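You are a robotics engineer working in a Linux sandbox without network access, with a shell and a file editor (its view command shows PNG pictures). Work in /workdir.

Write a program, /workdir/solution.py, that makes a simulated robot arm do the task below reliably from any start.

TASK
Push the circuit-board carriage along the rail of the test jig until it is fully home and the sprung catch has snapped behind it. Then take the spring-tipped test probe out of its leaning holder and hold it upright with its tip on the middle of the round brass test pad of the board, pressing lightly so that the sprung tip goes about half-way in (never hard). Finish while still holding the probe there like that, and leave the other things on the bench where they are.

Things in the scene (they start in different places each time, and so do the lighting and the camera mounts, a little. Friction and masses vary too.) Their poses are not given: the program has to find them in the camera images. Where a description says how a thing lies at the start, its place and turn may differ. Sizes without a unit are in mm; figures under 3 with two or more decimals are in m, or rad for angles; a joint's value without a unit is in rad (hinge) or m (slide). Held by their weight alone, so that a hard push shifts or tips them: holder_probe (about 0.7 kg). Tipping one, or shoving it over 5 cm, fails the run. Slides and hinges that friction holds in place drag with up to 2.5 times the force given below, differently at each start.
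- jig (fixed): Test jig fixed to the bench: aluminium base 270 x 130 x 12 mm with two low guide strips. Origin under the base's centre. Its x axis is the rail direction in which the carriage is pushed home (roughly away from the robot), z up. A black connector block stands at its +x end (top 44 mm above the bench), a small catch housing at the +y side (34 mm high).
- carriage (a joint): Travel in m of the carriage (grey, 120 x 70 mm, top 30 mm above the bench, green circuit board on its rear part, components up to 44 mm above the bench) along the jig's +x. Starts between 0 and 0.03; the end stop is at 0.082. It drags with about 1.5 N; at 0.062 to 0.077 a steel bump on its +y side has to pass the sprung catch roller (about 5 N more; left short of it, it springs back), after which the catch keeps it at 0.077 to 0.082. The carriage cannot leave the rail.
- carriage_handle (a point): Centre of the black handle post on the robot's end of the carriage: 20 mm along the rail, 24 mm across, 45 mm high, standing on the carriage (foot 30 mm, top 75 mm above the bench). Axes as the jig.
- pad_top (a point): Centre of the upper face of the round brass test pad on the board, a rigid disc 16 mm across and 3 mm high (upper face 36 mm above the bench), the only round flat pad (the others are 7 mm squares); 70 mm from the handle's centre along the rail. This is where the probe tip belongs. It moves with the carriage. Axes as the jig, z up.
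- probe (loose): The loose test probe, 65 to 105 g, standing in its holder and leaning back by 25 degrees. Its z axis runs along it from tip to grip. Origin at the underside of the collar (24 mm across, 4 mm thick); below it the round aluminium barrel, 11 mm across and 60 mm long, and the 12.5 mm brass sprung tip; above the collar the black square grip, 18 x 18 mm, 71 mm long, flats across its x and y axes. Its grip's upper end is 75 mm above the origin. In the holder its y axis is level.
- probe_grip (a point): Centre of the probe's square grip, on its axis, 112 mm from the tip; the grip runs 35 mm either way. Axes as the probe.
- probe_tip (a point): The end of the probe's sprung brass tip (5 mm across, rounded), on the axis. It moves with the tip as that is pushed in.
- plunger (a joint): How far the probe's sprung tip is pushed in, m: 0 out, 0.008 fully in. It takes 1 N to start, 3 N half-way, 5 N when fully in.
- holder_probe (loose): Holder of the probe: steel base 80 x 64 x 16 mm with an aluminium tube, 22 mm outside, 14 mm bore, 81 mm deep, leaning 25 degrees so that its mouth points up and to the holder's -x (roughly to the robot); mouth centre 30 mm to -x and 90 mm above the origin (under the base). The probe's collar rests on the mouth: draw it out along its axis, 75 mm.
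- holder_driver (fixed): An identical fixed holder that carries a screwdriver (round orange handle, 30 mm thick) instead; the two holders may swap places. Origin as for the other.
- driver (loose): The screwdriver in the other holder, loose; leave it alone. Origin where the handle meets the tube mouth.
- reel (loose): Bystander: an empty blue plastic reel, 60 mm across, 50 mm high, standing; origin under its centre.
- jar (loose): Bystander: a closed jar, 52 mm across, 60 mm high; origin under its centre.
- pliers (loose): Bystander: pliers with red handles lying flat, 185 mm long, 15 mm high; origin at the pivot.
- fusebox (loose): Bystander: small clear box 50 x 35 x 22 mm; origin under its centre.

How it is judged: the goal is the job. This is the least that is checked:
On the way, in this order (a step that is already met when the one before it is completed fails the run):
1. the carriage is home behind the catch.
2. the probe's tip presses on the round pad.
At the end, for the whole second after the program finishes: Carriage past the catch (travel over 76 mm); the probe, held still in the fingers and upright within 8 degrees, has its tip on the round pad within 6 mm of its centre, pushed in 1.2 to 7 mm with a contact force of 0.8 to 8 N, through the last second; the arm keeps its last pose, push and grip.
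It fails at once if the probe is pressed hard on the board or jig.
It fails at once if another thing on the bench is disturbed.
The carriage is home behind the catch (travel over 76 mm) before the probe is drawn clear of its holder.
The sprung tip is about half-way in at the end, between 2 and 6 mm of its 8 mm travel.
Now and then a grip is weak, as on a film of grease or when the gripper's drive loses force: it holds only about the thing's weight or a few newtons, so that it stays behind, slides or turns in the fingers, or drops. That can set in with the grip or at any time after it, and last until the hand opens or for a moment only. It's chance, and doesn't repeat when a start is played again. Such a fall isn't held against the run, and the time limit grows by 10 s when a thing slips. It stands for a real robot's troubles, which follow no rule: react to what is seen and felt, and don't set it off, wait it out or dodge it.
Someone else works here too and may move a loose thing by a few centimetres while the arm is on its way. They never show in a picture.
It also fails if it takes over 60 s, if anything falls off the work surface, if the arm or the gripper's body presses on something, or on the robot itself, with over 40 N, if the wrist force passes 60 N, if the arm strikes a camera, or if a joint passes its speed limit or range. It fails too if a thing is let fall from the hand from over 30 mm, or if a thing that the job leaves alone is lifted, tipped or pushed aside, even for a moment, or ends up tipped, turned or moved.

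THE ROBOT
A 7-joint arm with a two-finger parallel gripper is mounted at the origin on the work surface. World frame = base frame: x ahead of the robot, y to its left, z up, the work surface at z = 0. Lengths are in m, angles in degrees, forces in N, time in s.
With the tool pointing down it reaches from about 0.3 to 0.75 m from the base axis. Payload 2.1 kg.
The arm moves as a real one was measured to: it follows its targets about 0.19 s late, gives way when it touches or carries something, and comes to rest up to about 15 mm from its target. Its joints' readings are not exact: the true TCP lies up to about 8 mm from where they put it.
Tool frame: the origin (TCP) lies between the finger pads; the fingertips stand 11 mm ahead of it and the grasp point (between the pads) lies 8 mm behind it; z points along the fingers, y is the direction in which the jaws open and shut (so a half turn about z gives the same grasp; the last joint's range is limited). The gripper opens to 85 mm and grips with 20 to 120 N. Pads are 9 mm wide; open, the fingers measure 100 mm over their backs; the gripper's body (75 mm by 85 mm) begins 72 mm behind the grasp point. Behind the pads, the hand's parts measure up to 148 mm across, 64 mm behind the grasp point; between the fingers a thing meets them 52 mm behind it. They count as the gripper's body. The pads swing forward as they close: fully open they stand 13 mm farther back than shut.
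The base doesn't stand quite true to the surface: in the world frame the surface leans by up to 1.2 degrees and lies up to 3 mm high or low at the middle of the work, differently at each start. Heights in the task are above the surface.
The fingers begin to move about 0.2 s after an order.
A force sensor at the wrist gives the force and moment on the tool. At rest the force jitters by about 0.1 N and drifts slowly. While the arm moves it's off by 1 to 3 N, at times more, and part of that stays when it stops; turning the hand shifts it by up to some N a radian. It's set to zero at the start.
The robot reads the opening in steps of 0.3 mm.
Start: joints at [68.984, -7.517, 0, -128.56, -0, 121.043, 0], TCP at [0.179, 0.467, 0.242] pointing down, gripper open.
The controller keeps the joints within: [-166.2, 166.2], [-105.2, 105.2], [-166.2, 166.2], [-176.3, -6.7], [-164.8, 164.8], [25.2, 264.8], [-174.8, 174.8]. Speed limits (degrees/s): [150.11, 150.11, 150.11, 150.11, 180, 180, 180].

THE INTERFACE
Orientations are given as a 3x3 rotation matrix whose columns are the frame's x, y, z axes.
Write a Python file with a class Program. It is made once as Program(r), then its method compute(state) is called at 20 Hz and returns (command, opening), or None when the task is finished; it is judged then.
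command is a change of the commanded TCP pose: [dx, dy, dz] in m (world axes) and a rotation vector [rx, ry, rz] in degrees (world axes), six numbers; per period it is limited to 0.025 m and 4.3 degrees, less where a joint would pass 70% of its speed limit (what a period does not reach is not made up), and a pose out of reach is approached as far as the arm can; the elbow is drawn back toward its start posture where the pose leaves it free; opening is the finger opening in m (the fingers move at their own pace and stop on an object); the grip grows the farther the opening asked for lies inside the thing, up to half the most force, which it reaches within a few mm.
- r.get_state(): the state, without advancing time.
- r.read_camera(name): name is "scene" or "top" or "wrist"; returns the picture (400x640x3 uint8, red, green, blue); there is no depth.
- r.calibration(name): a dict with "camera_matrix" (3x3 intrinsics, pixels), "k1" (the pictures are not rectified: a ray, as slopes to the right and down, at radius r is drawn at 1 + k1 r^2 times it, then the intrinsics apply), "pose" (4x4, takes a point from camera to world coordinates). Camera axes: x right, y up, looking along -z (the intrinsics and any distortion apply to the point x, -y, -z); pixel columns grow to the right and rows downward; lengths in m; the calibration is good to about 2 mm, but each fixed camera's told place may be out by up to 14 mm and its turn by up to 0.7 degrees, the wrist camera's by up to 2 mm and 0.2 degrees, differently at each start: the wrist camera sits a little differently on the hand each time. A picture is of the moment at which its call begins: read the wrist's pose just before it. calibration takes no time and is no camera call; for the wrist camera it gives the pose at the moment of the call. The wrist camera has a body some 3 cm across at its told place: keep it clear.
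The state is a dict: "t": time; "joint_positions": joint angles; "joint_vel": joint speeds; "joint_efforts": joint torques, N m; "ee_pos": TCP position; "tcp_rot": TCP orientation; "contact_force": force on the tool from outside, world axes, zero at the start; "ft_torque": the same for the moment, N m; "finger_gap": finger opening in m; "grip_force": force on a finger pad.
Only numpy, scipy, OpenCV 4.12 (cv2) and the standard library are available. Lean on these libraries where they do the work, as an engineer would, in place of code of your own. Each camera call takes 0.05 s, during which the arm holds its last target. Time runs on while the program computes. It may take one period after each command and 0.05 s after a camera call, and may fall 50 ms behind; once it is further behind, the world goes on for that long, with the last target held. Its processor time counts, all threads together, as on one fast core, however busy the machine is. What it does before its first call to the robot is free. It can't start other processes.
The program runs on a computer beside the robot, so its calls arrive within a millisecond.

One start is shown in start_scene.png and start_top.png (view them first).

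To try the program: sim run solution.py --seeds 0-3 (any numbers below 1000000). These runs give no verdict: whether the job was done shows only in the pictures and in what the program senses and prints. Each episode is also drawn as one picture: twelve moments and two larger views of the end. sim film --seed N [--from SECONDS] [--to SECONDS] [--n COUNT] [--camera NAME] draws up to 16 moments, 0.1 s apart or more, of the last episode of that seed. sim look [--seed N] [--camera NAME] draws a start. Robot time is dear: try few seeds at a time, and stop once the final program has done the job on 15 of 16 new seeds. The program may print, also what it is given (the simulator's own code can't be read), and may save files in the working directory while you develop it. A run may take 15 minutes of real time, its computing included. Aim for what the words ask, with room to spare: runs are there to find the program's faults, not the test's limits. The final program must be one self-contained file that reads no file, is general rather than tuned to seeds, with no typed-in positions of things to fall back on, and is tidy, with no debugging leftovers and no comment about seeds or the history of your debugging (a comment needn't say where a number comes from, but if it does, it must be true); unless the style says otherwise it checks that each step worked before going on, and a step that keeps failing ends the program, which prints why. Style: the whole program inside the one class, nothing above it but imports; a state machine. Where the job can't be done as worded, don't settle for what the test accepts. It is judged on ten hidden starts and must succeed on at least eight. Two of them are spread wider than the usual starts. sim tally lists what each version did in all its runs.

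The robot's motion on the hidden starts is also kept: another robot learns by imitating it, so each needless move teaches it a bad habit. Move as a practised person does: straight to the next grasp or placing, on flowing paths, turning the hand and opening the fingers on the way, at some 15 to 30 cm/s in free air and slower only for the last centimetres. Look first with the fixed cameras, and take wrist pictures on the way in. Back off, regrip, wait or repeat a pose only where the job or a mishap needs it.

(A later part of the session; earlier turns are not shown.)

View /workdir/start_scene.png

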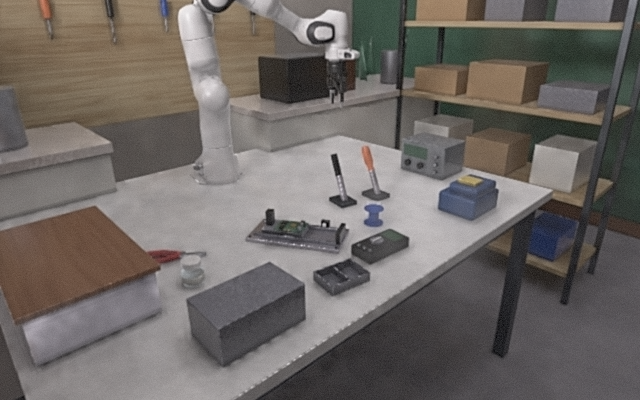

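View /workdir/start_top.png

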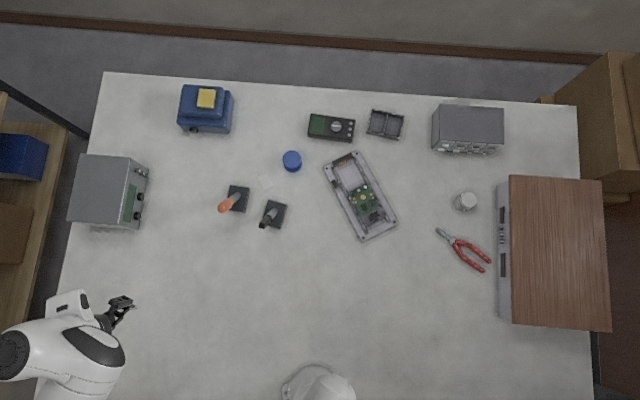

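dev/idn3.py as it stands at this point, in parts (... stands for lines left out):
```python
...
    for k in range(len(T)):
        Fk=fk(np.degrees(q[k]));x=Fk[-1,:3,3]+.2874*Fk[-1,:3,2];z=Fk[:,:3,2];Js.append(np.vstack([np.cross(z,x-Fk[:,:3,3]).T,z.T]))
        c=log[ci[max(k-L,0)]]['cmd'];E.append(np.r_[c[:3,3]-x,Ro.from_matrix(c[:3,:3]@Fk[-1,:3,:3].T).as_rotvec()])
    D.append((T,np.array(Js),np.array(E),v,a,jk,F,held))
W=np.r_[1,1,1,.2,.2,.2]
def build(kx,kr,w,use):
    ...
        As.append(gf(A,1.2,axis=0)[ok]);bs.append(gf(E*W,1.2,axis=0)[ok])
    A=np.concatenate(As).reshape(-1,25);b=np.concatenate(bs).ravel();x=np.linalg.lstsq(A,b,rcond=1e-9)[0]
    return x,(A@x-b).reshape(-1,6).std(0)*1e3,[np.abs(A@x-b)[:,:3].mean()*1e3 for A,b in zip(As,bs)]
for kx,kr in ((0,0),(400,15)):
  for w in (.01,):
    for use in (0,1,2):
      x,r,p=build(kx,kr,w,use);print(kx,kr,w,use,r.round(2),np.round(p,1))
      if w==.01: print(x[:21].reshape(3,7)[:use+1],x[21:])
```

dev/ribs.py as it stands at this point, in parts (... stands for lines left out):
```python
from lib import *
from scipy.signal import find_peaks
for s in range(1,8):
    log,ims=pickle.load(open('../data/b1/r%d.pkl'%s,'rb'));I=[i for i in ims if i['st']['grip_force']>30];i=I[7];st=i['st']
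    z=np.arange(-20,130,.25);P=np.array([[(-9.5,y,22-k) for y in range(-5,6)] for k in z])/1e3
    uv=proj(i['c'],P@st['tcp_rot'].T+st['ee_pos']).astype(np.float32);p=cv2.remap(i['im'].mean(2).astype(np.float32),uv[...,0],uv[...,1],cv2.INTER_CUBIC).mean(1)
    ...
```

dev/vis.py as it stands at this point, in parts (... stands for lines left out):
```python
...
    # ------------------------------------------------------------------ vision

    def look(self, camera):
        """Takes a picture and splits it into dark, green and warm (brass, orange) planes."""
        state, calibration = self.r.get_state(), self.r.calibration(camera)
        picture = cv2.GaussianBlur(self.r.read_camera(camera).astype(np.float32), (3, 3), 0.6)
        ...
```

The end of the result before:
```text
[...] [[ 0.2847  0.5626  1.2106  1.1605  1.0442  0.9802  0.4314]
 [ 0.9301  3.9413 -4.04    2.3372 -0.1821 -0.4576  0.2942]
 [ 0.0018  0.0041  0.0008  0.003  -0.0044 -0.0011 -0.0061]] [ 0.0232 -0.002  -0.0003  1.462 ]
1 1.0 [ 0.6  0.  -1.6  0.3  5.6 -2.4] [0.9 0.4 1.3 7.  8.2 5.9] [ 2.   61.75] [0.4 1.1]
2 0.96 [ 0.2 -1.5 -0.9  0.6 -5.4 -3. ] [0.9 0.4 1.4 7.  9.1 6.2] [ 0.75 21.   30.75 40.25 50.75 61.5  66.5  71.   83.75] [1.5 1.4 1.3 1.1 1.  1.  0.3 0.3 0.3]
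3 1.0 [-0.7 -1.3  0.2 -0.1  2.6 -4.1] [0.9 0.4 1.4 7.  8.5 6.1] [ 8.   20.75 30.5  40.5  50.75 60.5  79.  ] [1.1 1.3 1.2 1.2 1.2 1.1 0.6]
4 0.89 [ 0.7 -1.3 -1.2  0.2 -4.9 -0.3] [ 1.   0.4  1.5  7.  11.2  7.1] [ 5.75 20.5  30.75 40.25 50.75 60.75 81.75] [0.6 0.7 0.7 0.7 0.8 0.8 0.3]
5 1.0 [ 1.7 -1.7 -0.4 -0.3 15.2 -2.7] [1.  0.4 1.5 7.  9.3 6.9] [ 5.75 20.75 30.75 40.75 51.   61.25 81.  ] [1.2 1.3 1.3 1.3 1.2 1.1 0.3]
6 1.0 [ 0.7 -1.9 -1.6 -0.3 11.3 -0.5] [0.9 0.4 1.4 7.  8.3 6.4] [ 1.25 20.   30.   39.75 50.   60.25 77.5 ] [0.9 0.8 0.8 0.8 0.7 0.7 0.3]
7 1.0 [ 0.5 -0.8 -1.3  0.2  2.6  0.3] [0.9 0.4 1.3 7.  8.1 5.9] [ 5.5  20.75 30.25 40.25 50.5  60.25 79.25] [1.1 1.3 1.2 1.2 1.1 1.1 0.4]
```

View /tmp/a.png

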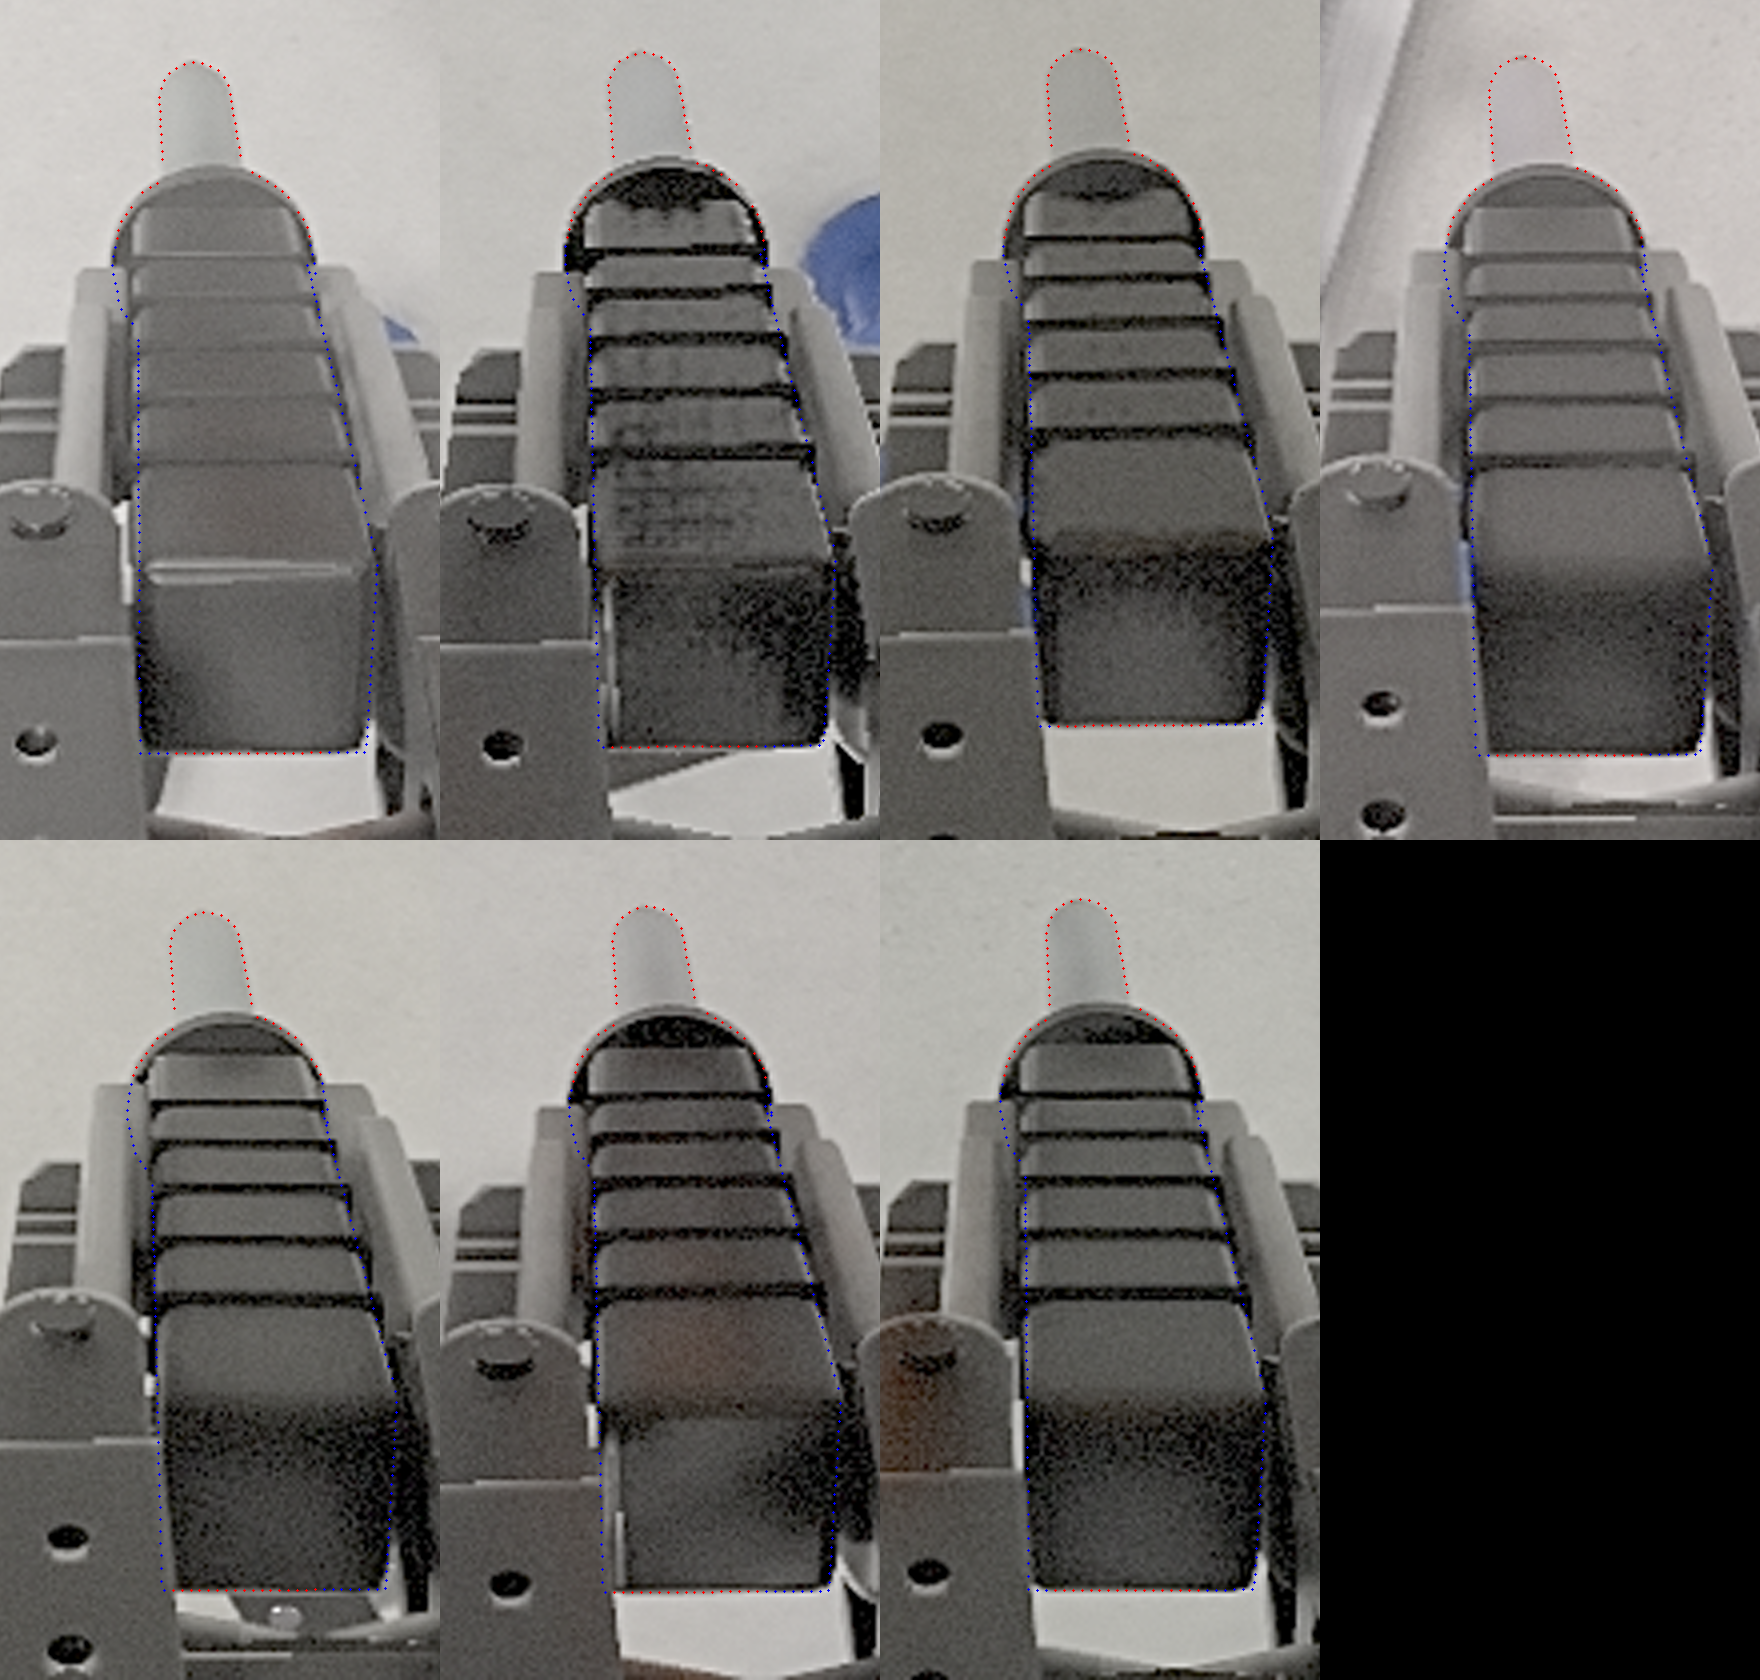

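```bash
cd /workdir/dev; python3 - <<'E'
s=open('idn3.py').read()
s=s.replace("    D.append((T,np.array(Js)","    v=np.einsum('nij,nj->ni',np.linalg.pinv(np.array(Js))@np.array(Js),v)\n    D.append((T,np.array(Js)").replace("((0,0),(400,15))","((150,6),(200,15),(400,6),(400,15),(750,15))").replace("use in (0,1,2)","use in (1,)")
open('idn3.py','w').write(s)
E
python3 idn3.py
python3 - <<'E'
from ed import *
between("    def take(","    def in_hand",'''    def take(self, in_hand, height):
        """Starts to track the probe in the hand: q shifts it and turns it about the held spot."""
        pivot = in_hand @ self.pose((0, 0, height))
        self.held = self.thing(
            self.probe_shape,
            lambda q: [pivot @ self.pose((0, 0, 0), *q[3:]) @ self.pose(q[:3] - (0, 0, height))],
            np.zeros(6), (0.0015, 0.0015, 0.002, 0.005, 0.02, 0.008))

''')
between("    def track_held(",None,'''    def gauge_slip(self, own):
        """Where the probe has slid or turned to in the fingers, or None if it has stayed.

        Judged by the marks across it: the grip's ribs and end, the collar and the barrel's end."""
        dark = cv2.blur(own.planes[self.DARK], (9, 1))
        above, below = np.roll(dark, 2, axis=0), np.roll(dark, -2, axis=0)
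        rib = np.clip(1.5 * (dark - np.maximum(above, below)), 0, 0.6)
        black = np.clip(dark - 1.8, -0.5, 0)
        marks = [*[((-9.5, 0, z + 0.5), rib) for z in range(20, 61, 10)],
                 *[((-9, 0, z), black) for z in (8, 26, 46, 68)],
                 ((-12, 0, 0), np.clip((below - above) / 1.5, 0, 1)),
                 ((9, 0, 74.5), np.clip((above - below) / 3, 0, 1)),
                 ((-5.5, 0, -60), np.clip(abs(below - above), 0, 0.5))]
        held = self.held
        slides, turns = np.arange(-0.055, 0.012, 0.0005), np.radians(np.arange(-30, 60, 0.5))
        frames = np.array([held.links(np.r_[held.q[:2], 0, held.q[3], turn, held.q[5]])[0] for turn in turns])

        def placed(point):
            origins = frames[:, :3, :3] @ point + frames[:, :3, 3]
            return (origins[:, None] + frames[:, None, :3, 2] * slides[:, None]).reshape(-1, 3)

        moves = np.linalg.norm(placed(self.TIP) - self.place(self.in_hand(), self.TIP), axis=1)
        scores = -10 * moves
        for point, response in marks:
            scores += response.ravel()[self.flat_index(own, *self.project(own, placed(np.divide(point, 1000))).T)]
        self.dbg2 = scores.max(), scores[moves < 0.002].max(initial=0)
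        if scores.max() < max(2.0, scores[moves < 0.002].max(initial=0) + 0.7):
            return None
        turn, slide = divmod(scores.argmax(), len(slides))
        return np.r_[held.q[:2], slides[slide], held.q[3], turns[turn], held.q[5]]

    def track_held(self, view):
        """Updates the probe's pose in the hand and masks it out; returns whether it has slipped."""
        own = SimpleNamespace(**{**vars(view), "pose": np.linalg.inv(view.hand) @ view.pose})
        held, slipped_to = self.held, self.gauge_slip(own)
        if slipped_to is not None:
            held.q, held.cov, held.sightings = slipped_to, np.diag(held.spread ** 2), 0
        if held.sightings < 4:
            share, q, cov = self.fit(own, held, held.q, held.cov, (5, 3))
            if share > 0.8:
                held.q, held.cov, held.sightings = q, cov, held.sightings + 1
        for part in held.shape.parts:
            self.hide(own, self.vertices(held, held.q)[part])
        return slipped_to is not None
''')
E
cat > rib3.py <<'E'
import sys,time;sys.path.insert(0,'..')
from lib import *; from t1 import R; from solution import Program
for s in range(1,8):
    log,ims=pickle.load(open('../data/b1/r%d.pkl'%s,'rb'));I=[i for i in ims if i['st']['grip_force']>30];p=None;o=[]
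    for i in I:
        r=R({'state':i['st'],'wrist':(i['c'],i['im'])})
        if p is None: p=Program(r);p.take(p.grip_on(.03,0,0),.03)
        p.r=r;t=time.time();sl=p.track_held(p.look('wrist'));t=time.time()-t;o.append(p.dbg2)
        if sl: print('  slip',i['st']['t'],(p.held.q*1e3).round(1),p.dbg2)
    o=np.array(o);print(s,len(I),(p.held.q*1e3).round(1),o[:,1].min().round(2),np.median(o[:,1]).round(2),(o[:,0]-o[:,1]).max().round(2),round(t,3))
E
python3 rib3.py
```

```text
150 6 0.01 1 [1.67 3.3  2.99 1.34 1.06 1.91] [1.8 1.9 1.3 1.9 2.8 2.7 1.8]
[[0.0626 0.4006 0.2045 0.7321 0.6103 0.7166 0.2591]
 [1.8847 3.5947 0.9599 2.6503 1.1306 0.5826 0.4219]] [ 0.011   0.0003 -0.0002  0.6529]
200 15 0.01 1 [1.9  3.45 3.13 1.28 1.08 1.87] [2.  2.1 1.5 2.1 3.  2.9 1.9]
[[ 0.0032  0.4107  0.3071  0.8988  0.8738  0.7936  0.3842]
 [ 1.3476  3.624  -0.8005  1.8079  0.0612 -0.0305  0.2873]] [ 0.0208  0.0004 -0.0002  0.8074]
400 6 0.01 1 [2.03 3.55 2.74 1.75 1.94 1.85] [1.8 2.1 1.2 2.  2.8 2.8 1.9]
[[-0.1844  0.5159  0.1917  1.2638  0.5979  0.8507  0.2482]
 [ 1.4675  3.4815  0.0584  2.3964  0.7158 -0.296   0.2927]] [ 0.0281  0.0002 -0.0002  1.6194]
400 15 0.01 1 [1.94 3.56 2.86 1.47 1.61 1.83] [1.9 2.2 1.4 2.1 2.9 2.8 1.9]
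[[-0.1276  0.5275  0.392   1.2385  0.8699  0.9165  0.3908]
 [ 1.5103  3.9178 -0.8997  2.1569  0.0579 -0.4398  0.2851]] [ 0.0259  0.0003 -0.0002  1.5199]
750 15 0.01 1 [2.6  3.83 2.74 1.87 2.33 1.81] [2.1 2.5 1.4 2.3 3.  2.9 2.2]
[[-0.4959  0.7269  0.4521  1.5584  0.835   1.0367  0.3797]
 [ 0.8971  4.2379 -1.9686  1.3096 -0.091  -0.8096  0.2231]] [ 0.0355  0.0002 -0.0002  2.7481]
  slip 8.8583 [ 0.   0.   3.   0.  -8.7  0. ] (np.float64(3.878417043775332), np.float64(1.099149155801978))
1 31 [ 0.1 -0.1  2.3  0.3 -9.8 -2.5] 1.1 2.53 2.78 0.026
2 50 [ 0.1  1.5  1.  -0.   5.2 -4.5] 3.45 4.73 0.52 0.028
3 50 [-0.7  1.4 -0.3  0.1 -4.4 -5.2] 4.18 5.32 0.04 0.023
  slip 8.4917 [ 0.   0.   3.   0.  -8.7  0. ] (np.float64(3.9552554179132104), np.float64(0.9130899043743275))
4 46 [ 0.1  1.3  2.2 -0.2 -3.  -0.4] 0.91 4.21 3.04 0.024
  slip 10.4 [  0.    0.    5.5   0.  -43.6   0. ] (np.float64(3.928253786144159), np.float64(0.5813538761799))
5 37 [  0.8   1.5   2.   -0.4 -23.9  -1.6] 0.58 4.25 3.35 0.026
  slip 13.0 [  0.    0.    3.5   0.  -34.9   0. ] (np.float64(3.65725569457917), np.float64(2.6408249618475104))
6 51 [ -0.2   1.9   2.9   0.6 -21.5  -1. ] 2.64 4.91 1.02 0.024
  slip 9.8 [0. 0. 2. 0. 0. 0.] (np.float64(4.945116441249847), np.float64(4.239639523810592))
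7 50 [ 0.1  0.8  1.7 -0.  -7.7 -0.3] 3.33 5.28 0.71 0.02
```

```bash
cd /workdir/dev; python3 - <<'E'
from ed import *
between("    PERIOD = 0.05","    def __init__",'''    PERIOD = 0.05
    TRIES = 5

    # The things (m, rad, N).
    LEAN = np.radians(25)
    MOUTH = (-0.030, 0, 0.090)
    TIP = (0, 0, -0.0725)
    PAD = (0, 0, 0.036)
    PAD_START = -0.020      # x of the pad on the jig at zero travel
    PUSH_START = -0.1075    # x of the TCP when the fingertips then touch the handle
    PUSH_HEIGHT = 0.063
    HOME = 0.082
    PRELOAD, SPRING_RATE, HALF_IN = 1.0, 500.0, 0.004
    PROBE_WEIGHT = 0.8

    # The arm: Denavit-Hartenberg rows (a, d, alpha), and a rough model of its give, friction and
    # drag that was fitted to recorded moves.
    ARM = ((0, 0.333, 0), (0, 0, -90), (0, 0.316, 90), (0.0825, 0, 90),
           (-0.0825, 0.384, -90), (0, 0, 90), (0.088, 0, 90))
    TOOL_LENGTH = 0.2874
    JOINT_STIFFNESS = np.diag([40.0, 30, 50, 25, 35, 25, 10])
    TOOL_STIFFNESS = np.diag([150.0, 150, 150, 6, 6, 6])
    FRICTION = np.array([0.15, 0.4, 0.2, 0.7, 0.6, 0.7, 0.26])
    DRAG = np.array([1.7, 3.6, 1.0, 2.6, 1.1, 0.6, 0.4])
    WRIST_SPAN = (0.228, 0.705)     # usable distance from shoulder to wrist
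    FREE_SPEED, ACCELERATION, TURN_SPEED = 0.26, 0.6, 0.9
    CREEP = np.array([0.001, 0.001, 0.0006, 0.01, 0.01, 0.01])      # per period, at the pad

    # The hand; HAND_BALLS (x, y, z, radius) cover it, its camera and the wrist.
    DOWN = np.diag([1.0, -1, -1, 1])
    WIDE, OPEN, SHUT = 0.085, 0.046, 0.0
    HAND_BALLS = np.array([
        (0, 0, -110, 52), (0, 0, -160, 52), (0, 0, -220, 58), (-70, 0, -285, 75), (-84, 9, -162, 28),
        (0, 26, 0, 11), (0, -26, 0, 11), (0, 28, -28, 16), (0, -28, -28, 16),
        (0, 36, -55, 22), (0, -36, -55, 22), (0, 50, -78, 24), (0, -50, -78, 24)]) / 1000

    # The pictures' colour planes, and the doubt of an edge's place in pixels.
    DARK, GREEN, WARM = range(3)
    EDGE_NOISE = 1.5

''')
rep("np.stack([dark, green, warm, dark - 2 * grey * (green + warm)])","np.stack([dark, green, warm])");rep("planes: dark, green, warm (brass, orange) and dull","dark, green and warm (brass, orange) planes")
rep("        self.held = None\n","        self.exit = ()\n        self.held = self.grasp_style = None\n")
between("    def push_home(self):","    def plunger_depth(",'''    def push_home(self):
        """Sweeps down behind the handle and pushes it, fingers shut, until the end stop is felt."""
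        def route(turn, tilt):
            jig, start = self.jig_links(self.jig.q)[0], self.jig.q[6]
            steps = ((start - 0.06, 0.085, 0.22), (start - 0.036, 0, 0.12), (start - 0.004, 0, 0.06),
                     (max(0.046, start), 0, 0.09), (max(0.064, start), 0, 0.03), (self.HOME + 0.014, 0, 0.025))
            return [(jig @ self.pose((self.PUSH_START + x, 0, self.PUSH_HEIGHT + z), turn, -tilt) @ self.DOWN, speed)
                    for x, z, speed in steps]

        obstacles = self.obstacles(self.holder, self.driver)
        styles = product(np.radians((0, 20, -20, 40, -40)), np.radians((8, 16, 2)))
        style = min(styles, key=lambda s: self.awkwardness([hand for hand, _ in route(*s)], obstacles, 0.04, 0.04))
        for time_left in self.follow(lambda: route(*style), obstacles, 0.05):
            self.opening = self.WIDE if time_left > 3.1 else self.SHUT
            jig = self.jig_links(self.jig.q)[0]
            travel = self.relative(jig, self.hand[:3, 3])[0] - self.PUSH_START
            resistance, stalled = -self.force @ jig[:3, 0], self.speed < 0.006
            if self.hand[2, 3] > 0.11:
                if self.glance_due(self.jig.q[:3]):
                    self.track_jig(self.look("wrist"))
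            elif not self.jig.sightings:
                self.opening = self.WIDE
                yield from self.look_down_on(self.jig.q[:3])
                self.track_jig(self.look("wrist"))
                return self.report("the jig was not seen on the way in", self.push_home)
            elif travel > self.HOME - 0.015 and resistance > (14.5 if stalled else 20):
                self.jig.q[6], self.jig.sightings = self.HOME, 0
                self.ease_off()
                self.exit = self.place(self.hand, [(-0.012, 0, -0.008), (-0.012, 0, -0.06)])
                return self.report("the carriage is at its end stop", self.grasp)
            if stalled and np.linalg.norm(self.force) > 25 or time_left < -1.5:
                break
            yield
        self.jig.q[6], self.jig.cov[6, 6] = min(self.travel_from_top(self.jig.q[6]), 0.062), 0.01 ** 2
        yield from self.back_off(0.08, -self.hand[:3, 2])
        return self.report("the carriage did not reach its end stop", self.push_home)

    def grasp(self):
        """Comes in along the probe, following it with the wrist camera, and grips it."""
        def probe():
            return self.holder_links(self.holder.q)[2]

        def route(in_hand, below=np.inf):
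            steps = ((0.125, 0.22), (0.085, 0.14), (0.03, 0.09), (0, 0.035))
            return [(probe() @ self.pose((0, 0, back)) @ np.linalg.inv(in_hand), speed)
                    for back, speed in steps if back <= below]

        def cost(style):
            height, twist, slant = style
            in_hand = self.grip_on(*style)
            hands = [hand for hand, _ in route(in_hand)] + [self.over_pad(in_hand, self.bearing(self.pad()), 0)]
            return (self.awkwardness(hands, self.obstacles(self.driver), 0.015)
                    + 0.1 * height + 0.004 * abs(twist) + 0.02 * abs(slant))

        def miss():
            return self.relative(probe(), (self.hand @ in_hand)[:3, 3])

        def start_over(reason, following):
            self.opening = self.OPEN
            yield from self.back_off(0.12 - miss()[2], probe()[:3, 2])
            return self.report(reason, following)

        if self.grasp_style is None:
            self.grasp_style = min(product((0.031, 0.042, 0.054), np.radians((0, 90, -90)),
                                           np.radians((0, 6, 12, 20, -8))), key=cost)
        height, _, slant = self.grasp_style
        in_hand = self.grip_on(*self.grasp_style)
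        below = max(miss()[2] - 0.01, 0) if np.hypot(*miss()[:2]) < 0.008 else np.inf
        obstacles = self.obstacles(self.holder, self.driver) if below == np.inf else None
        for time_left in self.follow(lambda: route(in_hand, below), obstacles, 0.03):
            if self.target[2] > 0.08:
                self.opening = self.OPEN
            close = np.linalg.norm(miss()) < 0.09
            if self.glance_due(self.holder.q[:3]):
                before = probe()[:3, 3]
                self.track_holder(self.look("wrist"))
                if close and np.linalg.norm(probe()[:3, 3] - before) > 0.008:
                    return (yield from start_over("the holder has been moved", self.grasp))
            if close and (self.holder.misses > 2 or np.linalg.norm(self.force) > 8):
                return (yield from start_over("the probe is not where it was expected", self.grasp))
            if time_left < 0 and np.linalg.norm(miss()) < 0.002 or time_left < -1:
                break
            yield
        self.opening = self.SHUT
        yield
        if self.travel_from_top(self.HOME) < 0.068:
            self.jig.q[6] = 0.055
            return (yield from start_over("the carriage has sprung back", self.push_home))
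        if not (yield from self.grip_closes()):
            yield from self.let_go()
            return (yield from start_over("the fingers did not close on the grip", self.grasp))
        self.take(self.grip_on(height, 0, slant), height)
        self.exit = self.target[:3] + np.outer((0.02, 0.075, 0.115), probe()[:3, 2])
        return self.report("the probe is gripped", self.carry)

    def carry(self):
        """Draws the probe out along its axis and brings it upright, just above the pad."""
        def route(yaw):
            steps = ((0.085, 0.2), (0.045, 0.1), (0.022, 0.05), (0.009, 0.014))
            return [(self.over_pad(self.in_hand(), yaw, height), speed) for height, speed in steps]

        obstacles = self.obstacles(self.driver)
        yaw = min(self.bearing(self.pad()) + np.radians((0, 25, -25, 50, -50)),
                  key=lambda y: self.awkwardness([hand for hand, _ in route(y)], obstacles, 0.03))
        obstacles = np.vstack([obstacles, self.obstacles(self.holder)[:3]])
        for time_left in self.follow(lambda: route(yaw), obstacles, 0.03, exit_speed=0.11, end_speed=0.012):
            if self.state["finger_gap"] < 0.012:
                return self.report("the probe has slipped out of the fingers", self.find_probe)
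            if self.glance_due():
                view = self.look("wrist")
                if self.track_held(view) and self.tip_in_holder():
                    return self.report("the probe slips while it is drawn", self.reseat)
                if self.in_wrist_view(self.pad()):
                    self.track_jig(view)
            if np.linalg.norm(self.tip() - self.pad()) < 0.05 and (self.force[2] > 5 or not self.jig.sightings):
                yield from self.back_off(0.04, (0, 0, 1))
                return self.report("the pad is not where it was expected", self.carry)
            if time_left <= 0:
                return self.press
            yield

    def press(self):
        """Lowers the tip onto the pad and on, until spring force and travel say it is half in."""
        yaw, deadline = self.target[3], self.now + 12
        samples, settled = np.empty((0, 2)), 0
        while self.now < deadline:
            if self.state["finger_gap"] < 0.012:
                return self.report("the probe has slipped out of the fingers", self.find_probe)
            samples = np.vstack([samples, (self.tip()[2], self.force[2])])
            depths, push = self.plunger_depths(samples, self.pad()[2])
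            samples = samples[(depths < -0.0005) | (np.arange(len(samples)) >= len(samples) - 24)]
            samples[:-24, 0] = np.inf       # older samples serve only as the force's zero
            depth, (*aside, height) = depths[-1], self.tip() - self.pad()
            aside, lean = np.hypot(*aside), np.degrees(np.arccos(min((self.hand @ self.in_hand())[2, 2], 1)))
            if height < -0.016 or depth > 0.002 and aside > 0.006:
                break
            wanted = -0.003 if aside > 0.003 and depth < 0 else self.HALF_IN
            goal = self.station(self.over_pad(self.in_hand(), yaw, height + depth - wanted))
            self.target = self.target + np.clip(goal - self.target, -self.CREEP, self.CREEP)
            self.pressing += 0.4 * (self.spring(depth + self.hand[2, 3] - self.target[2]) - self.pressing)
            good = (abs(depth - self.HALF_IN) < 0.0006 and abs(push - self.spring(self.HALF_IN)) < 0.5
                    and aside < 0.003 and lean < 4 and self.speed < 0.003)
            settled = settled + 1 if good else 0
            if settled > 5:
                return self.report(f"done: tip {1000 * depth:.1f} mm in, {push:.1f} N, {1000 * aside:.1f} mm from the "
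                                   f"pad's centre, lean {lean:.1f} deg, carriage at {1000 * self.jig.q[6]:.0f} mm")
            if self.glance_due():
                view = self.look("wrist")
                if self.track_held(view):
                    settled = 0
                if depth < 0:
                    self.track_jig(view)
            yield
        yield from self.back_off(0.04, (0, 0, 1))
        return self.report("the tip did not settle on the pad", self.carry)

    def reseat(self):
        """Lets a probe that slipped during the draw back into its holder, for a fresh grip."""
        mouth = self.holder_links(self.holder.q)[1]
        self.ease_off()
        deadline = self.now + 3
        while self.now < deadline and self.state["finger_gap"] > 0.012 and self.force @ mouth[:3, 2] < 4:
            if self.glance_due():
                self.track_held(self.look("wrist"))
            if not self.tip_in_holder():
                self.exit = [self.target[:3] + 0.03 * mouth[:3, 2]]
                return self.report("the probe has come clear after all", self.carry)
            drawn = self.relative(mouth, (self.hand @ self.in_hand())[:3, 3])[2]
            if drawn < 0.008:
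                break
            ahead = (self.target[:3] - self.hand[:3, 3]) @ mouth[:3, 2]
            self.target[:3] -= np.clip(drawn + ahead - 0.002, 0, 0.004) * mouth[:3, 2]
            yield
        yield from self.let_go()
        return self.grasp

    def find_probe(self):
        """Looks for a probe that has left the fingers: in its holder, else where it has fallen."""
        spot, in_holder = self.tip(), self.tip_in_holder(0.06)
        self.ease_off()
        yield from self.let_go()
        if in_holder:
            grip = self.thing(self.grip_shape, self.holder_links, self.holder.q, self.holder.spread)
            if self.search(self.look("wrist"), grip, [grip.q], *self.around(0.01, 0.002))[0] > 0.3:
                return self.report("the probe is still in its holder", self.grasp)
        if self.entries["find_probe"] > 1 and self.lying is None:
            seen = self.find_lying(self.look("top"))
            spot = spot if seen is None else seen.q[:3]
        self.opening = self.WIDE
        yield from self.look_down_on(spot)
        self.lying = self.find_lying(self.look("wrist"))
        if self.lying is None:
            return self.report("the fallen probe is not to be seen", self.find_probe)
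        return self.pick_up

    # ---------------------------------------------------------- parts of states

    def go_to(self, hand, speed, obstacles=None):
        for time_left in self.follow(lambda: [(hand, speed)], obstacles, 0.03):
            if time_left < -0.2:
                return
            yield

    def back_off(self, distance, direction):
        self.ease_off()
        yield from self.go_to(self.pose(np.multiply(distance, direction)) @ self.hand, 0.15)

    def look_down_on(self, point):
        """Brings the wrist camera high over a place on the bench."""
        bearing, radius = self.bearing(point), np.clip(np.hypot(*point[:2]), 0.35, 0.68)
        self.ease_off()
        self.exit = [self.hand[:3, 3] - 0.05 * self.hand[:3, 2]]
        yield from self.go_to(self.pose(yaw=bearing) @ self.pose((radius, 0, 0.27)) @ self.DOWN,
                              self.FREE_SPEED, self.obstacles(self.holder, self.driver))

    def grip_closes(self):
        """Shuts the fingers; returns whether they stopped at the width of the probe's grip."""
        self.opening, deadline = self.SHUT, self.now + 1.2
        while self.now < deadline:
            gap = self.state["finger_gap"]
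            yield
            if gap < 0.03 and abs(self.state["finger_gap"] - gap) < 0.0005:
                break
        return 0.014 < self.state["finger_gap"] < 0.021

    def let_go(self):
        self.opening, self.held, deadline = self.OPEN, None, self.now + 1
        while self.now < deadline and self.state["finger_gap"] < self.OPEN - 0.004:
            yield

    def spring(self, depth):
        """The force on the tip when it is pushed in by a depth."""
        return np.clip(depth / 0.0003, 0, 1) * self.PRELOAD + np.maximum(depth, 0) * self.SPRING_RATE

''')
between("    def find_probe(self):","    # ---------------------------------------------------------- parts",'''    def lose_probe(self):
        """Stops and opens the emptied hand, and looks whether the probe has stayed in its holder."""
        self.fell_at, near_holder = self.tip(), self.tip_in_holder(0.06)
        self.ease_off()
        yield from self.let_go()
        if near_holder:
            grip = self.thing(self.grip_shape, self.holder_links, self.holder.q, self.holder.spread)
            if self.search(self.look("wrist"), grip, [grip.q], *self.around(0.008, 0.002))[0] > 0.3:
                return self.report("the probe is still in its holder", self.grasp)
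        return self.find_fallen

    def find_fallen(self):
        """Looks down where the probe fell; the top camera says where to look if it is not there."""
        self.opening = self.WIDE
        yield from self.look_down_on(self.fell_at)
        self.fallen = self.find_lying(self.look("wrist"))
        if self.fallen is not None:
            return self.pick_up
        glimpse = self.find_lying(self.look("top"))
        self.fell_at = self.fell_at * 0.75 if glimpse is None else glimpse.q[:3]
        return self.report("the fallen probe is not under the hand", self.find_fallen)

    def pick_up(self):
        """Takes the lying probe with the fingers slanted to its tip, so that it can be held upright."""
        def route(slant):
            x, y, z, yaw, pitch = self.fallen.q[:5]
            bearing = self.bearing((x, y))
            turn = np.clip((yaw - bearing + np.pi) % (2 * np.pi) - np.pi, -2.8, 2.8)
            hand = self.pose((x, y, max(z, self.jig.q[2] + 0.006)), bearing + turn, np.pi / 2 + pitch + slant) @ self.DOWN
            hand = hand @ self.pose((0, 0, -reach))
            return [(self.pose((0, 0, up)) @ hand, speed) for up, speed in ((0.13, 0.2), (0.04, 0.08), (0, 0.025))]

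        reach, obstacles = 0.005, np.vstack([self.obstacles(self.driver), self.obstacles(self.holder)[:4]])
        slant = min(np.radians((-58, -66, -74)),
                    key=lambda s: self.awkwardness([hand for hand, _ in route(s)], obstacles, 0.015))
        self.fell_at = self.fallen.q[:3].copy()
        if self.awkwardness([hand for hand, _ in route(slant)], obstacles, 0) > 0.008:
            return self.report("giving up: the probe lies where the hand cannot get at it")
        for time_left in self.follow(lambda: route(slant), obstacles, 0.03):
            self.opening = self.WIDE if time_left > 1.6 else self.OPEN
            if time_left > 0.5 and self.glance_due(self.fallen.q[:3]):
                self.track(self.look("wrist"), self.fallen, 0.03, (-8, 0, 8))
            if time_left < 1 and self.force[2] > 5 or time_left < -0.3:
                break
            yield
        self.ease_off()
        if not (yield from self.grip_closes()):
            yield from self.let_go()
            return self.report("the fingers did not close on the grip", self.find_fallen)
        seen = np.linalg.inv(self.hand) @ self.fallen.links(self.fallen.q)[0]
        height = self.relative(seen, (0, 0, reach))[2]
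        self.take(self.grip_on(height, 0, np.arctan2(-seen[0, 2], -seen[2, 2]), reach), height)
        self.exit = self.target[:3] + np.outer((0.05, 0.17), (0, 0, 1))
        return self.report("the probe is picked up", self.carry)

''')
rep("self.find_probe)","self.lose_probe)",2)
between("    def plunger_depth(","    def take(",'''    def plunger_depths(self, samples, expected):
        """Fits the spring's law to (tip height, force) samples, given the pad's expected height.

        Returns how far the tip was in at each sample (negative: above the pad) and the force now."""
        heights, forces = samples.T
        surfaces = heights[-1] + np.arange(-0.012, 0.012, 0.0001)
        depths = surfaces[:, None] - heights
        rest = forces - self.spring(depths)
        zeros = rest.mean(axis=1)
        costs = np.square((rest - zeros[:, None]) / 0.5).sum(axis=1) + np.square((surfaces - expected) / 0.003)
        best = costs.argmin()
        return depths[best], forces[-6:].mean() - zeros[best]

    # ------------------------------------------------------------ hand and probe

    def grip_on(self, height, twist, slant, reach=-0.008):
        """The probe's pose in the hand when its point at a height is held at tool z = reach."""
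        return self.pose((0, 0, reach)) @ self.DOWN @ self.pose(pitch=-slant) @ self.pose((0, 0, -height), twist)

''')
between("    def over_pad(","    # ------------------------------------------------------------------ motion",'''    def tip(self):
        """Where the held probe's tip is, or would be if it were not pushed in."""
        return self.place(self.hand @ self.in_hand(), self.TIP)

    def tip_in_holder(self, allowance=0.0):
        *aside, out = self.relative(self.holder_links(self.holder.q)[1], self.tip())
        return np.hypot(*aside) < 0.02 and out < allowance

    def pad(self):
        return self.place(self.jig_links(self.jig.q)[1], self.PAD)

    def over_pad(self, in_hand, yaw, height):
        """The hand pose, at a yaw, that holds the probe upright with its tip above the pad."""
        x, y, z = self.DOWN[:3, :3] @ in_hand[:3, 2]
        hand = self.pose(yaw=yaw, pitch=-np.arcsin(x), roll=np.arctan2(y, z)) @ self.DOWN
        hand[:3, 3] = self.pad() + (0, 0, height) - self.place(hand @ in_hand, self.TIP)
        return hand

''')
rep("bearing = np.arctan2(hand[1, 3], hand[0, 3])","bearing = self.bearing(hand[:3, 3])")
rep('''    @staticmethod
    def box(''','''    @staticmethod
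    def relative(pose, points):
        return (points - pose[:3, 3]) @ pose[:3, :3]

    @staticmethod
    def bearing(point):
        return np.arctan2(point[1], point[0])

    @staticmethod
    def box(''')
between("    HAND_BALLS = np.array([(0","    def clearances","")
rep("def awkwardness(self, hands, obstacles, margin):","def awkwardness(self, hands, obstacles, margin, spare_reach=0.0):")
rep("        return (max(0, margin - self.clearances(hands, obstacles).min())\n                + max(0, self.WRIST_SPAN[0] - spans.min()) + max(0, spans.max() - self.WRIST_SPAN[1]))",
"""        shortest, longest = np.add(self.WRIST_SPAN, (spare_reach, -spare_reach))
        return (max(0, margin - self.clearances(hands, obstacles).min())
                + 0.5 * max(0, shortest - spans.min()) + 0.5 * max(0, spans.max() - longest))""")
between("        def knots(lift):","        shares = np.linspace",'''        def knots():
            tail = [np.r_[self.station(hand), speed] for hand, speed in route()]
            way = (tail[0] - head[-1])[:6]
            middle = [np.r_[head[-1][:6] + way * np.repeat(shares, 3), self.FREE_SPEED]
                      for shares in ((0.2, 0.25), (0.8, 0.85))]
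            return np.array(head + middle + tail)

        def arched(outward, upward):
            offsets = np.zeros_like(points)
            for k in (len(head), len(head) + 1):
                offsets[k, :3] = *(outward * points[k, :2] / np.hypot(*points[k, :2])), upward
            return offsets

        def cost(offsets):
            hands = self.hands(crossing @ (points + offsets))
            return (sum(self.awkwardness(part, obstacles, margin, 0.02) for part in np.split(hands, 3))
                    + 0.15 * np.linalg.norm(offsets[len(head)]))

        points = knots()
        count, arch = len(points), 0
        spline = BSpline(np.r_[0, 0, np.linspace(0, 1, count - 1), 1, 1], np.eye(count), 2)
        if obstacles is not None:
            crossing = spline(np.linspace(len(head) - 1, len(head) + 1, 24) / (count - 2))
            arch = min((arched(*size) for size in product((0, 0.04, 0.08), np.arange(0, 0.2, 0.02))), key=cost)
        points += arch
''')
rep("pending = knots(lift) - points","pending = knots() + arch - points")
rep("self.bias, self.slack, self.pressing = np.zeros(6), np.zeros(7), 0.0","self.bias, self.error, self.pressing = np.zeros(6), np.zeros(6), 0.0\n        self.rates, self.sliding = np.zeros(7), np.zeros(7)")
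between("        error = self.twist(self.hand, expected)","        self.commanded = self.shifted",'''        elapsed = np.clip(times[-1] - times[-2], self.PERIOD, 2 * self.PERIOD)
        error = self.twist(self.hand, expected) / (1 + (speed / 0.12) ** 2)
        self.bias += 2.5 * elapsed * error
        self.fading *= 0.6
        offset = self.fading + self.bias + 0.45 * error + 0.04 * (error - self.error) / elapsed
        self.error = error

        jacobian = self.jacobian()
        inverse = np.linalg.pinv(jacobian, 0.01)
        moves = inverse @ self.twist(previous, target)
        self.rates += 0.7 * (moves / elapsed - self.rates)
        self.sliding += (np.sign(moves) - self.sliding) * (1 - np.exp(-abs(moves) / 0.003))
        load = (self.held is not None) * self.PROBE_WEIGHT - self.pressing
        torques = self.FRICTION * self.sliding + self.DRAG * self.rates + load * jacobian[2]
        offset += jacobian @ np.linalg.solve(self.JOINT_STIFFNESS + jacobian.T @ self.TOOL_STIFFNESS @ jacobian, torques)

        # Steps are kept within the controller's limits, since it drops what exceeds them.
        step = self.twist(self.commanded, self.shifted(target, offset))
        step /= max(1, np.linalg.norm(step[:3]) / 0.022, np.degrees(np.linalg.norm(step[3:])) / 4,
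                    np.degrees(abs(inverse @ step).max()) / 4.4)
''')
rep("np.linspace(0.18, 0.26, 9)","np.linspace(0.175, 0.255, 9)")
between("    def glance_due(","    def track(",'''    def find_lying(self, view):
        """The probe lying on the bench or the jig; q is its grip's centre, heading and slope."""
        def links(q):
            return [self.pose(q[:3], q[3], np.pi / 2 + q[4]) @ self.pose((0, 0, -0.04), q[5])]

        probe = self.thing(self.lying_shape, links, np.zeros(6), (0.01, 0.01, 0.01, 0.1, 0.08, 0.15))
        found = []
        for height in (0.011, 0.04):
            for place in self.spots(view, view.planes[self.DARK], 0.04, height, 8):
                guesses = self.turned(np.r_[place, np.zeros(3)], range(0, 360, 12))
                found.append(self.search(view, probe, guesses, *self.around(0.025, 0.005)))
        found = [self.search(view, probe, self.turned(q, np.add.outer((0, 180), range(-6, 7, 3)).ravel()),
                             *self.around(0.008, 0.002)) for _, q in sorted(found, key=lambda f: -f[0])[:4]]
        score, q = max(found, key=lambda f: f[0], default=(0, None))
        self.dbg3 = [(round(float(f[0]), 2), f[1]) for f in found]
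        if score < 0.5:
            return None
        _, probe.q, probe.cov = self.fit(view, probe, q, probe.cov)
        probe.sightings = 1
        return probe

    def travel_from_top(self, otherwise):
        """The carriage's travel as the top camera sees it, unless the arm hides too much of it."""
        guesses = [np.r_[self.jig_from_top[:6], travel] for travel in np.arange(0, 0.087, 0.004)]
        score, q = self.search(self.look("top"), self.jig, guesses, *self.around(0, 0.004))
        self.dbg4 = score, q[6]
        return q[6] if score > 0.27 else otherwise

    def in_wrist_view(self, point):
        x, y, z = self.relative(np.array(self.r.calibration("wrist")["pose"]), point)
        return abs(x) < -0.62 * z and abs(y) < -0.4 * z

    def glance_due(self, point=None):
        """Whether it is time for a wrist picture, and the point, if one is given, is in view."""
        return self.now - self.last_look > 0.19 and (point is None or self.in_wrist_view(point))

''')
rep("    def gauge_slip(",'''    def track_holder(self, view):
        """Tracks the probe's holder, with the identical one masked out."""
        self.hide(view, self.vertices(self.driver, self.driver.q)[self.driver_shape.parts[0]])
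        self.track(view, self.holder, 0.064, (-20, -10, 0, 10, 20))

    def gauge_slip(''')
rep('''        self.probe_shape = self.shape((grip, 0, dark, True), (collar, 0, dark, True),
                                      (cylinder(5.5, (-60, 0)), 0, dark, True))
''','''        self.grip_shape = self.shape((grip, 2, dark, True))
        probe = [(part, 0, dark, True) for part in (grip, collar, cylinder(5.5, (-60, 0)))]
        self.probe_shape = self.shape(*probe)
        self.lying_shape = self.shape(*probe, (cylinder(2.5, (-72, -60)), 0, self.WARM, True))
''')
rep('''        held, slipped_to = self.held, self.gauge_slip(own)
''','''        held = self.held
        if not held.q.any():    # the first look shows how the grasp came out
            _, held.q, _ = self.fit(own, held, held.q, held.cov)
        slipped_to = self.gauge_slip(own)
''')
s=open(F).read().replace("self.first_top","top");open(F,'w').write(s)
E
sed -i 's/def take(s,h):/def take(s,h,x):/; s/super().take(h)/super().take(h,x)/; s/h\[:3,0\].round(1),/np.round(s.grasp_style,3),getattr(s,"dbg4",0),/' wrap.txt
python3 rib3.py; ./go.sh 3-5;  python3 plot.py 3 4 5
```

View /tmp/p.png

```text
1 31 [ 0.6 -0.   1.6  0.3 -5.4 -2.9] 2.2 2.55 0.0 0.024
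2 50 [ 0.1  1.5  1.1 -0.3  4.8 -4.6] 3.59 4.86 0.0 0.023
3 50 [-0.7  1.4 -0.2  0.3 -4.7 -5.5] 4.03 5.32 0.0 0.02
4 46 [ 0.6  1.4  1.4 -0.1  2.  -1.4] 2.48 4.2 0.0 0.019
5 37 [  2.    1.8   0.1  -0.5 -12.7  -3.7] 3.96 4.62 0.03 0.019
6 51 [  0.5   2.    1.7   0.7 -14.3  -2.5] 3.84 4.84 0.0 0.02
7 50 [ 0.4  0.9  1.3 -0.2 -5.4 -0.4] 3.33 5.28 0.0 0.02
seed 3: ran (20.85 s, 0.3 s of it while the program computed)
  peaks : {'wrist_N': 21.09, 'joint_speed': 0.49}
      6.4 s: the carriage is at its end stop
      take [ 0.  0. 23.] [ 0.  0. -1.] [0.031 0.    0.   ] (np.float32(0.54558194), np.float64(0.08)) J [  -6.  -12.   47. -169.   18.  186.    5.]
     10.9 s: the probe is gripped
     19.6 s: done: tip 4.4 mm in, 3.3 N, 0.8 mm from the pad's centre, lean 0.1 deg, carriage at 81 mm
seed 4: ran (17.85 s, 0.3 s of it while the program computed)
  peaks : {'wrist_N': 18.79, 'joint_speed': 0.47}
      5.5 s: the carriage is at its end stop
      take [ 0.  0. 23.] [ 0.  0. -1.] [0.031 0.    0.   ] (np.float32(0.5245237), np.float64(0.08)) J [  39.  -10.  -20. -165.   18.  180.  -29.]
      8.9 s: the probe is gripped
     16.6 s: done: tip 4.3 mm in, 3.3 N, 0.9 mm from the pad's centre, lean 0.1 deg, carriage at 81 mm
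seed 5: ran (21.13 s, 0.28 s of it while the program computed)
  peaks : {'wrist_N': 18.64, 'joint_speed': 0.43}
      6.2 s: the carriage is at its end stop
      take [ 0.  0. 23.] [ 0.  0. -1.] [0.031 0.    0.   ] (np.float32(0.43221197), np.float64(0.084)) J [   7.    0.   15. -146.  -48.  155.   94.]
     11.3 s: the probe is gripped
     19.8 s: done: tip 4.2 mm in, 3.3 N, 0.3 mm from the pad's centre, lean 0.0 deg, carriage at 81 mm
seed 3 drawn, picture: /workdir/pics/film_37_3.png
seed 4 drawn, picture: /workdir/pics/film_37_4.png
seed 5 drawn, picture: /workdir/pics/film_37_5.png
3 run
3 jv [34. 50. 35. 53. 83. 38. 61.] [ -23.  -47.  -50. -175.  -23.  119.  -59.] [ 69.  26.  47. -98.  28. 186.   5.]
4 jv [34. 55. 25. 70. 32. 38. 24.] [  -3.  -40.  -23. -170.  -15.  121.  -29.] [  69.   23.    0. -103.   18.  180.   16.]
5 jv [30. 46. 31. 62. 49. 34. 63.] [ -14.  -37.  -34. -164.  -48.  110.  -27.] [ 69.  37.  27. -80.  17. 158.  94.]
```

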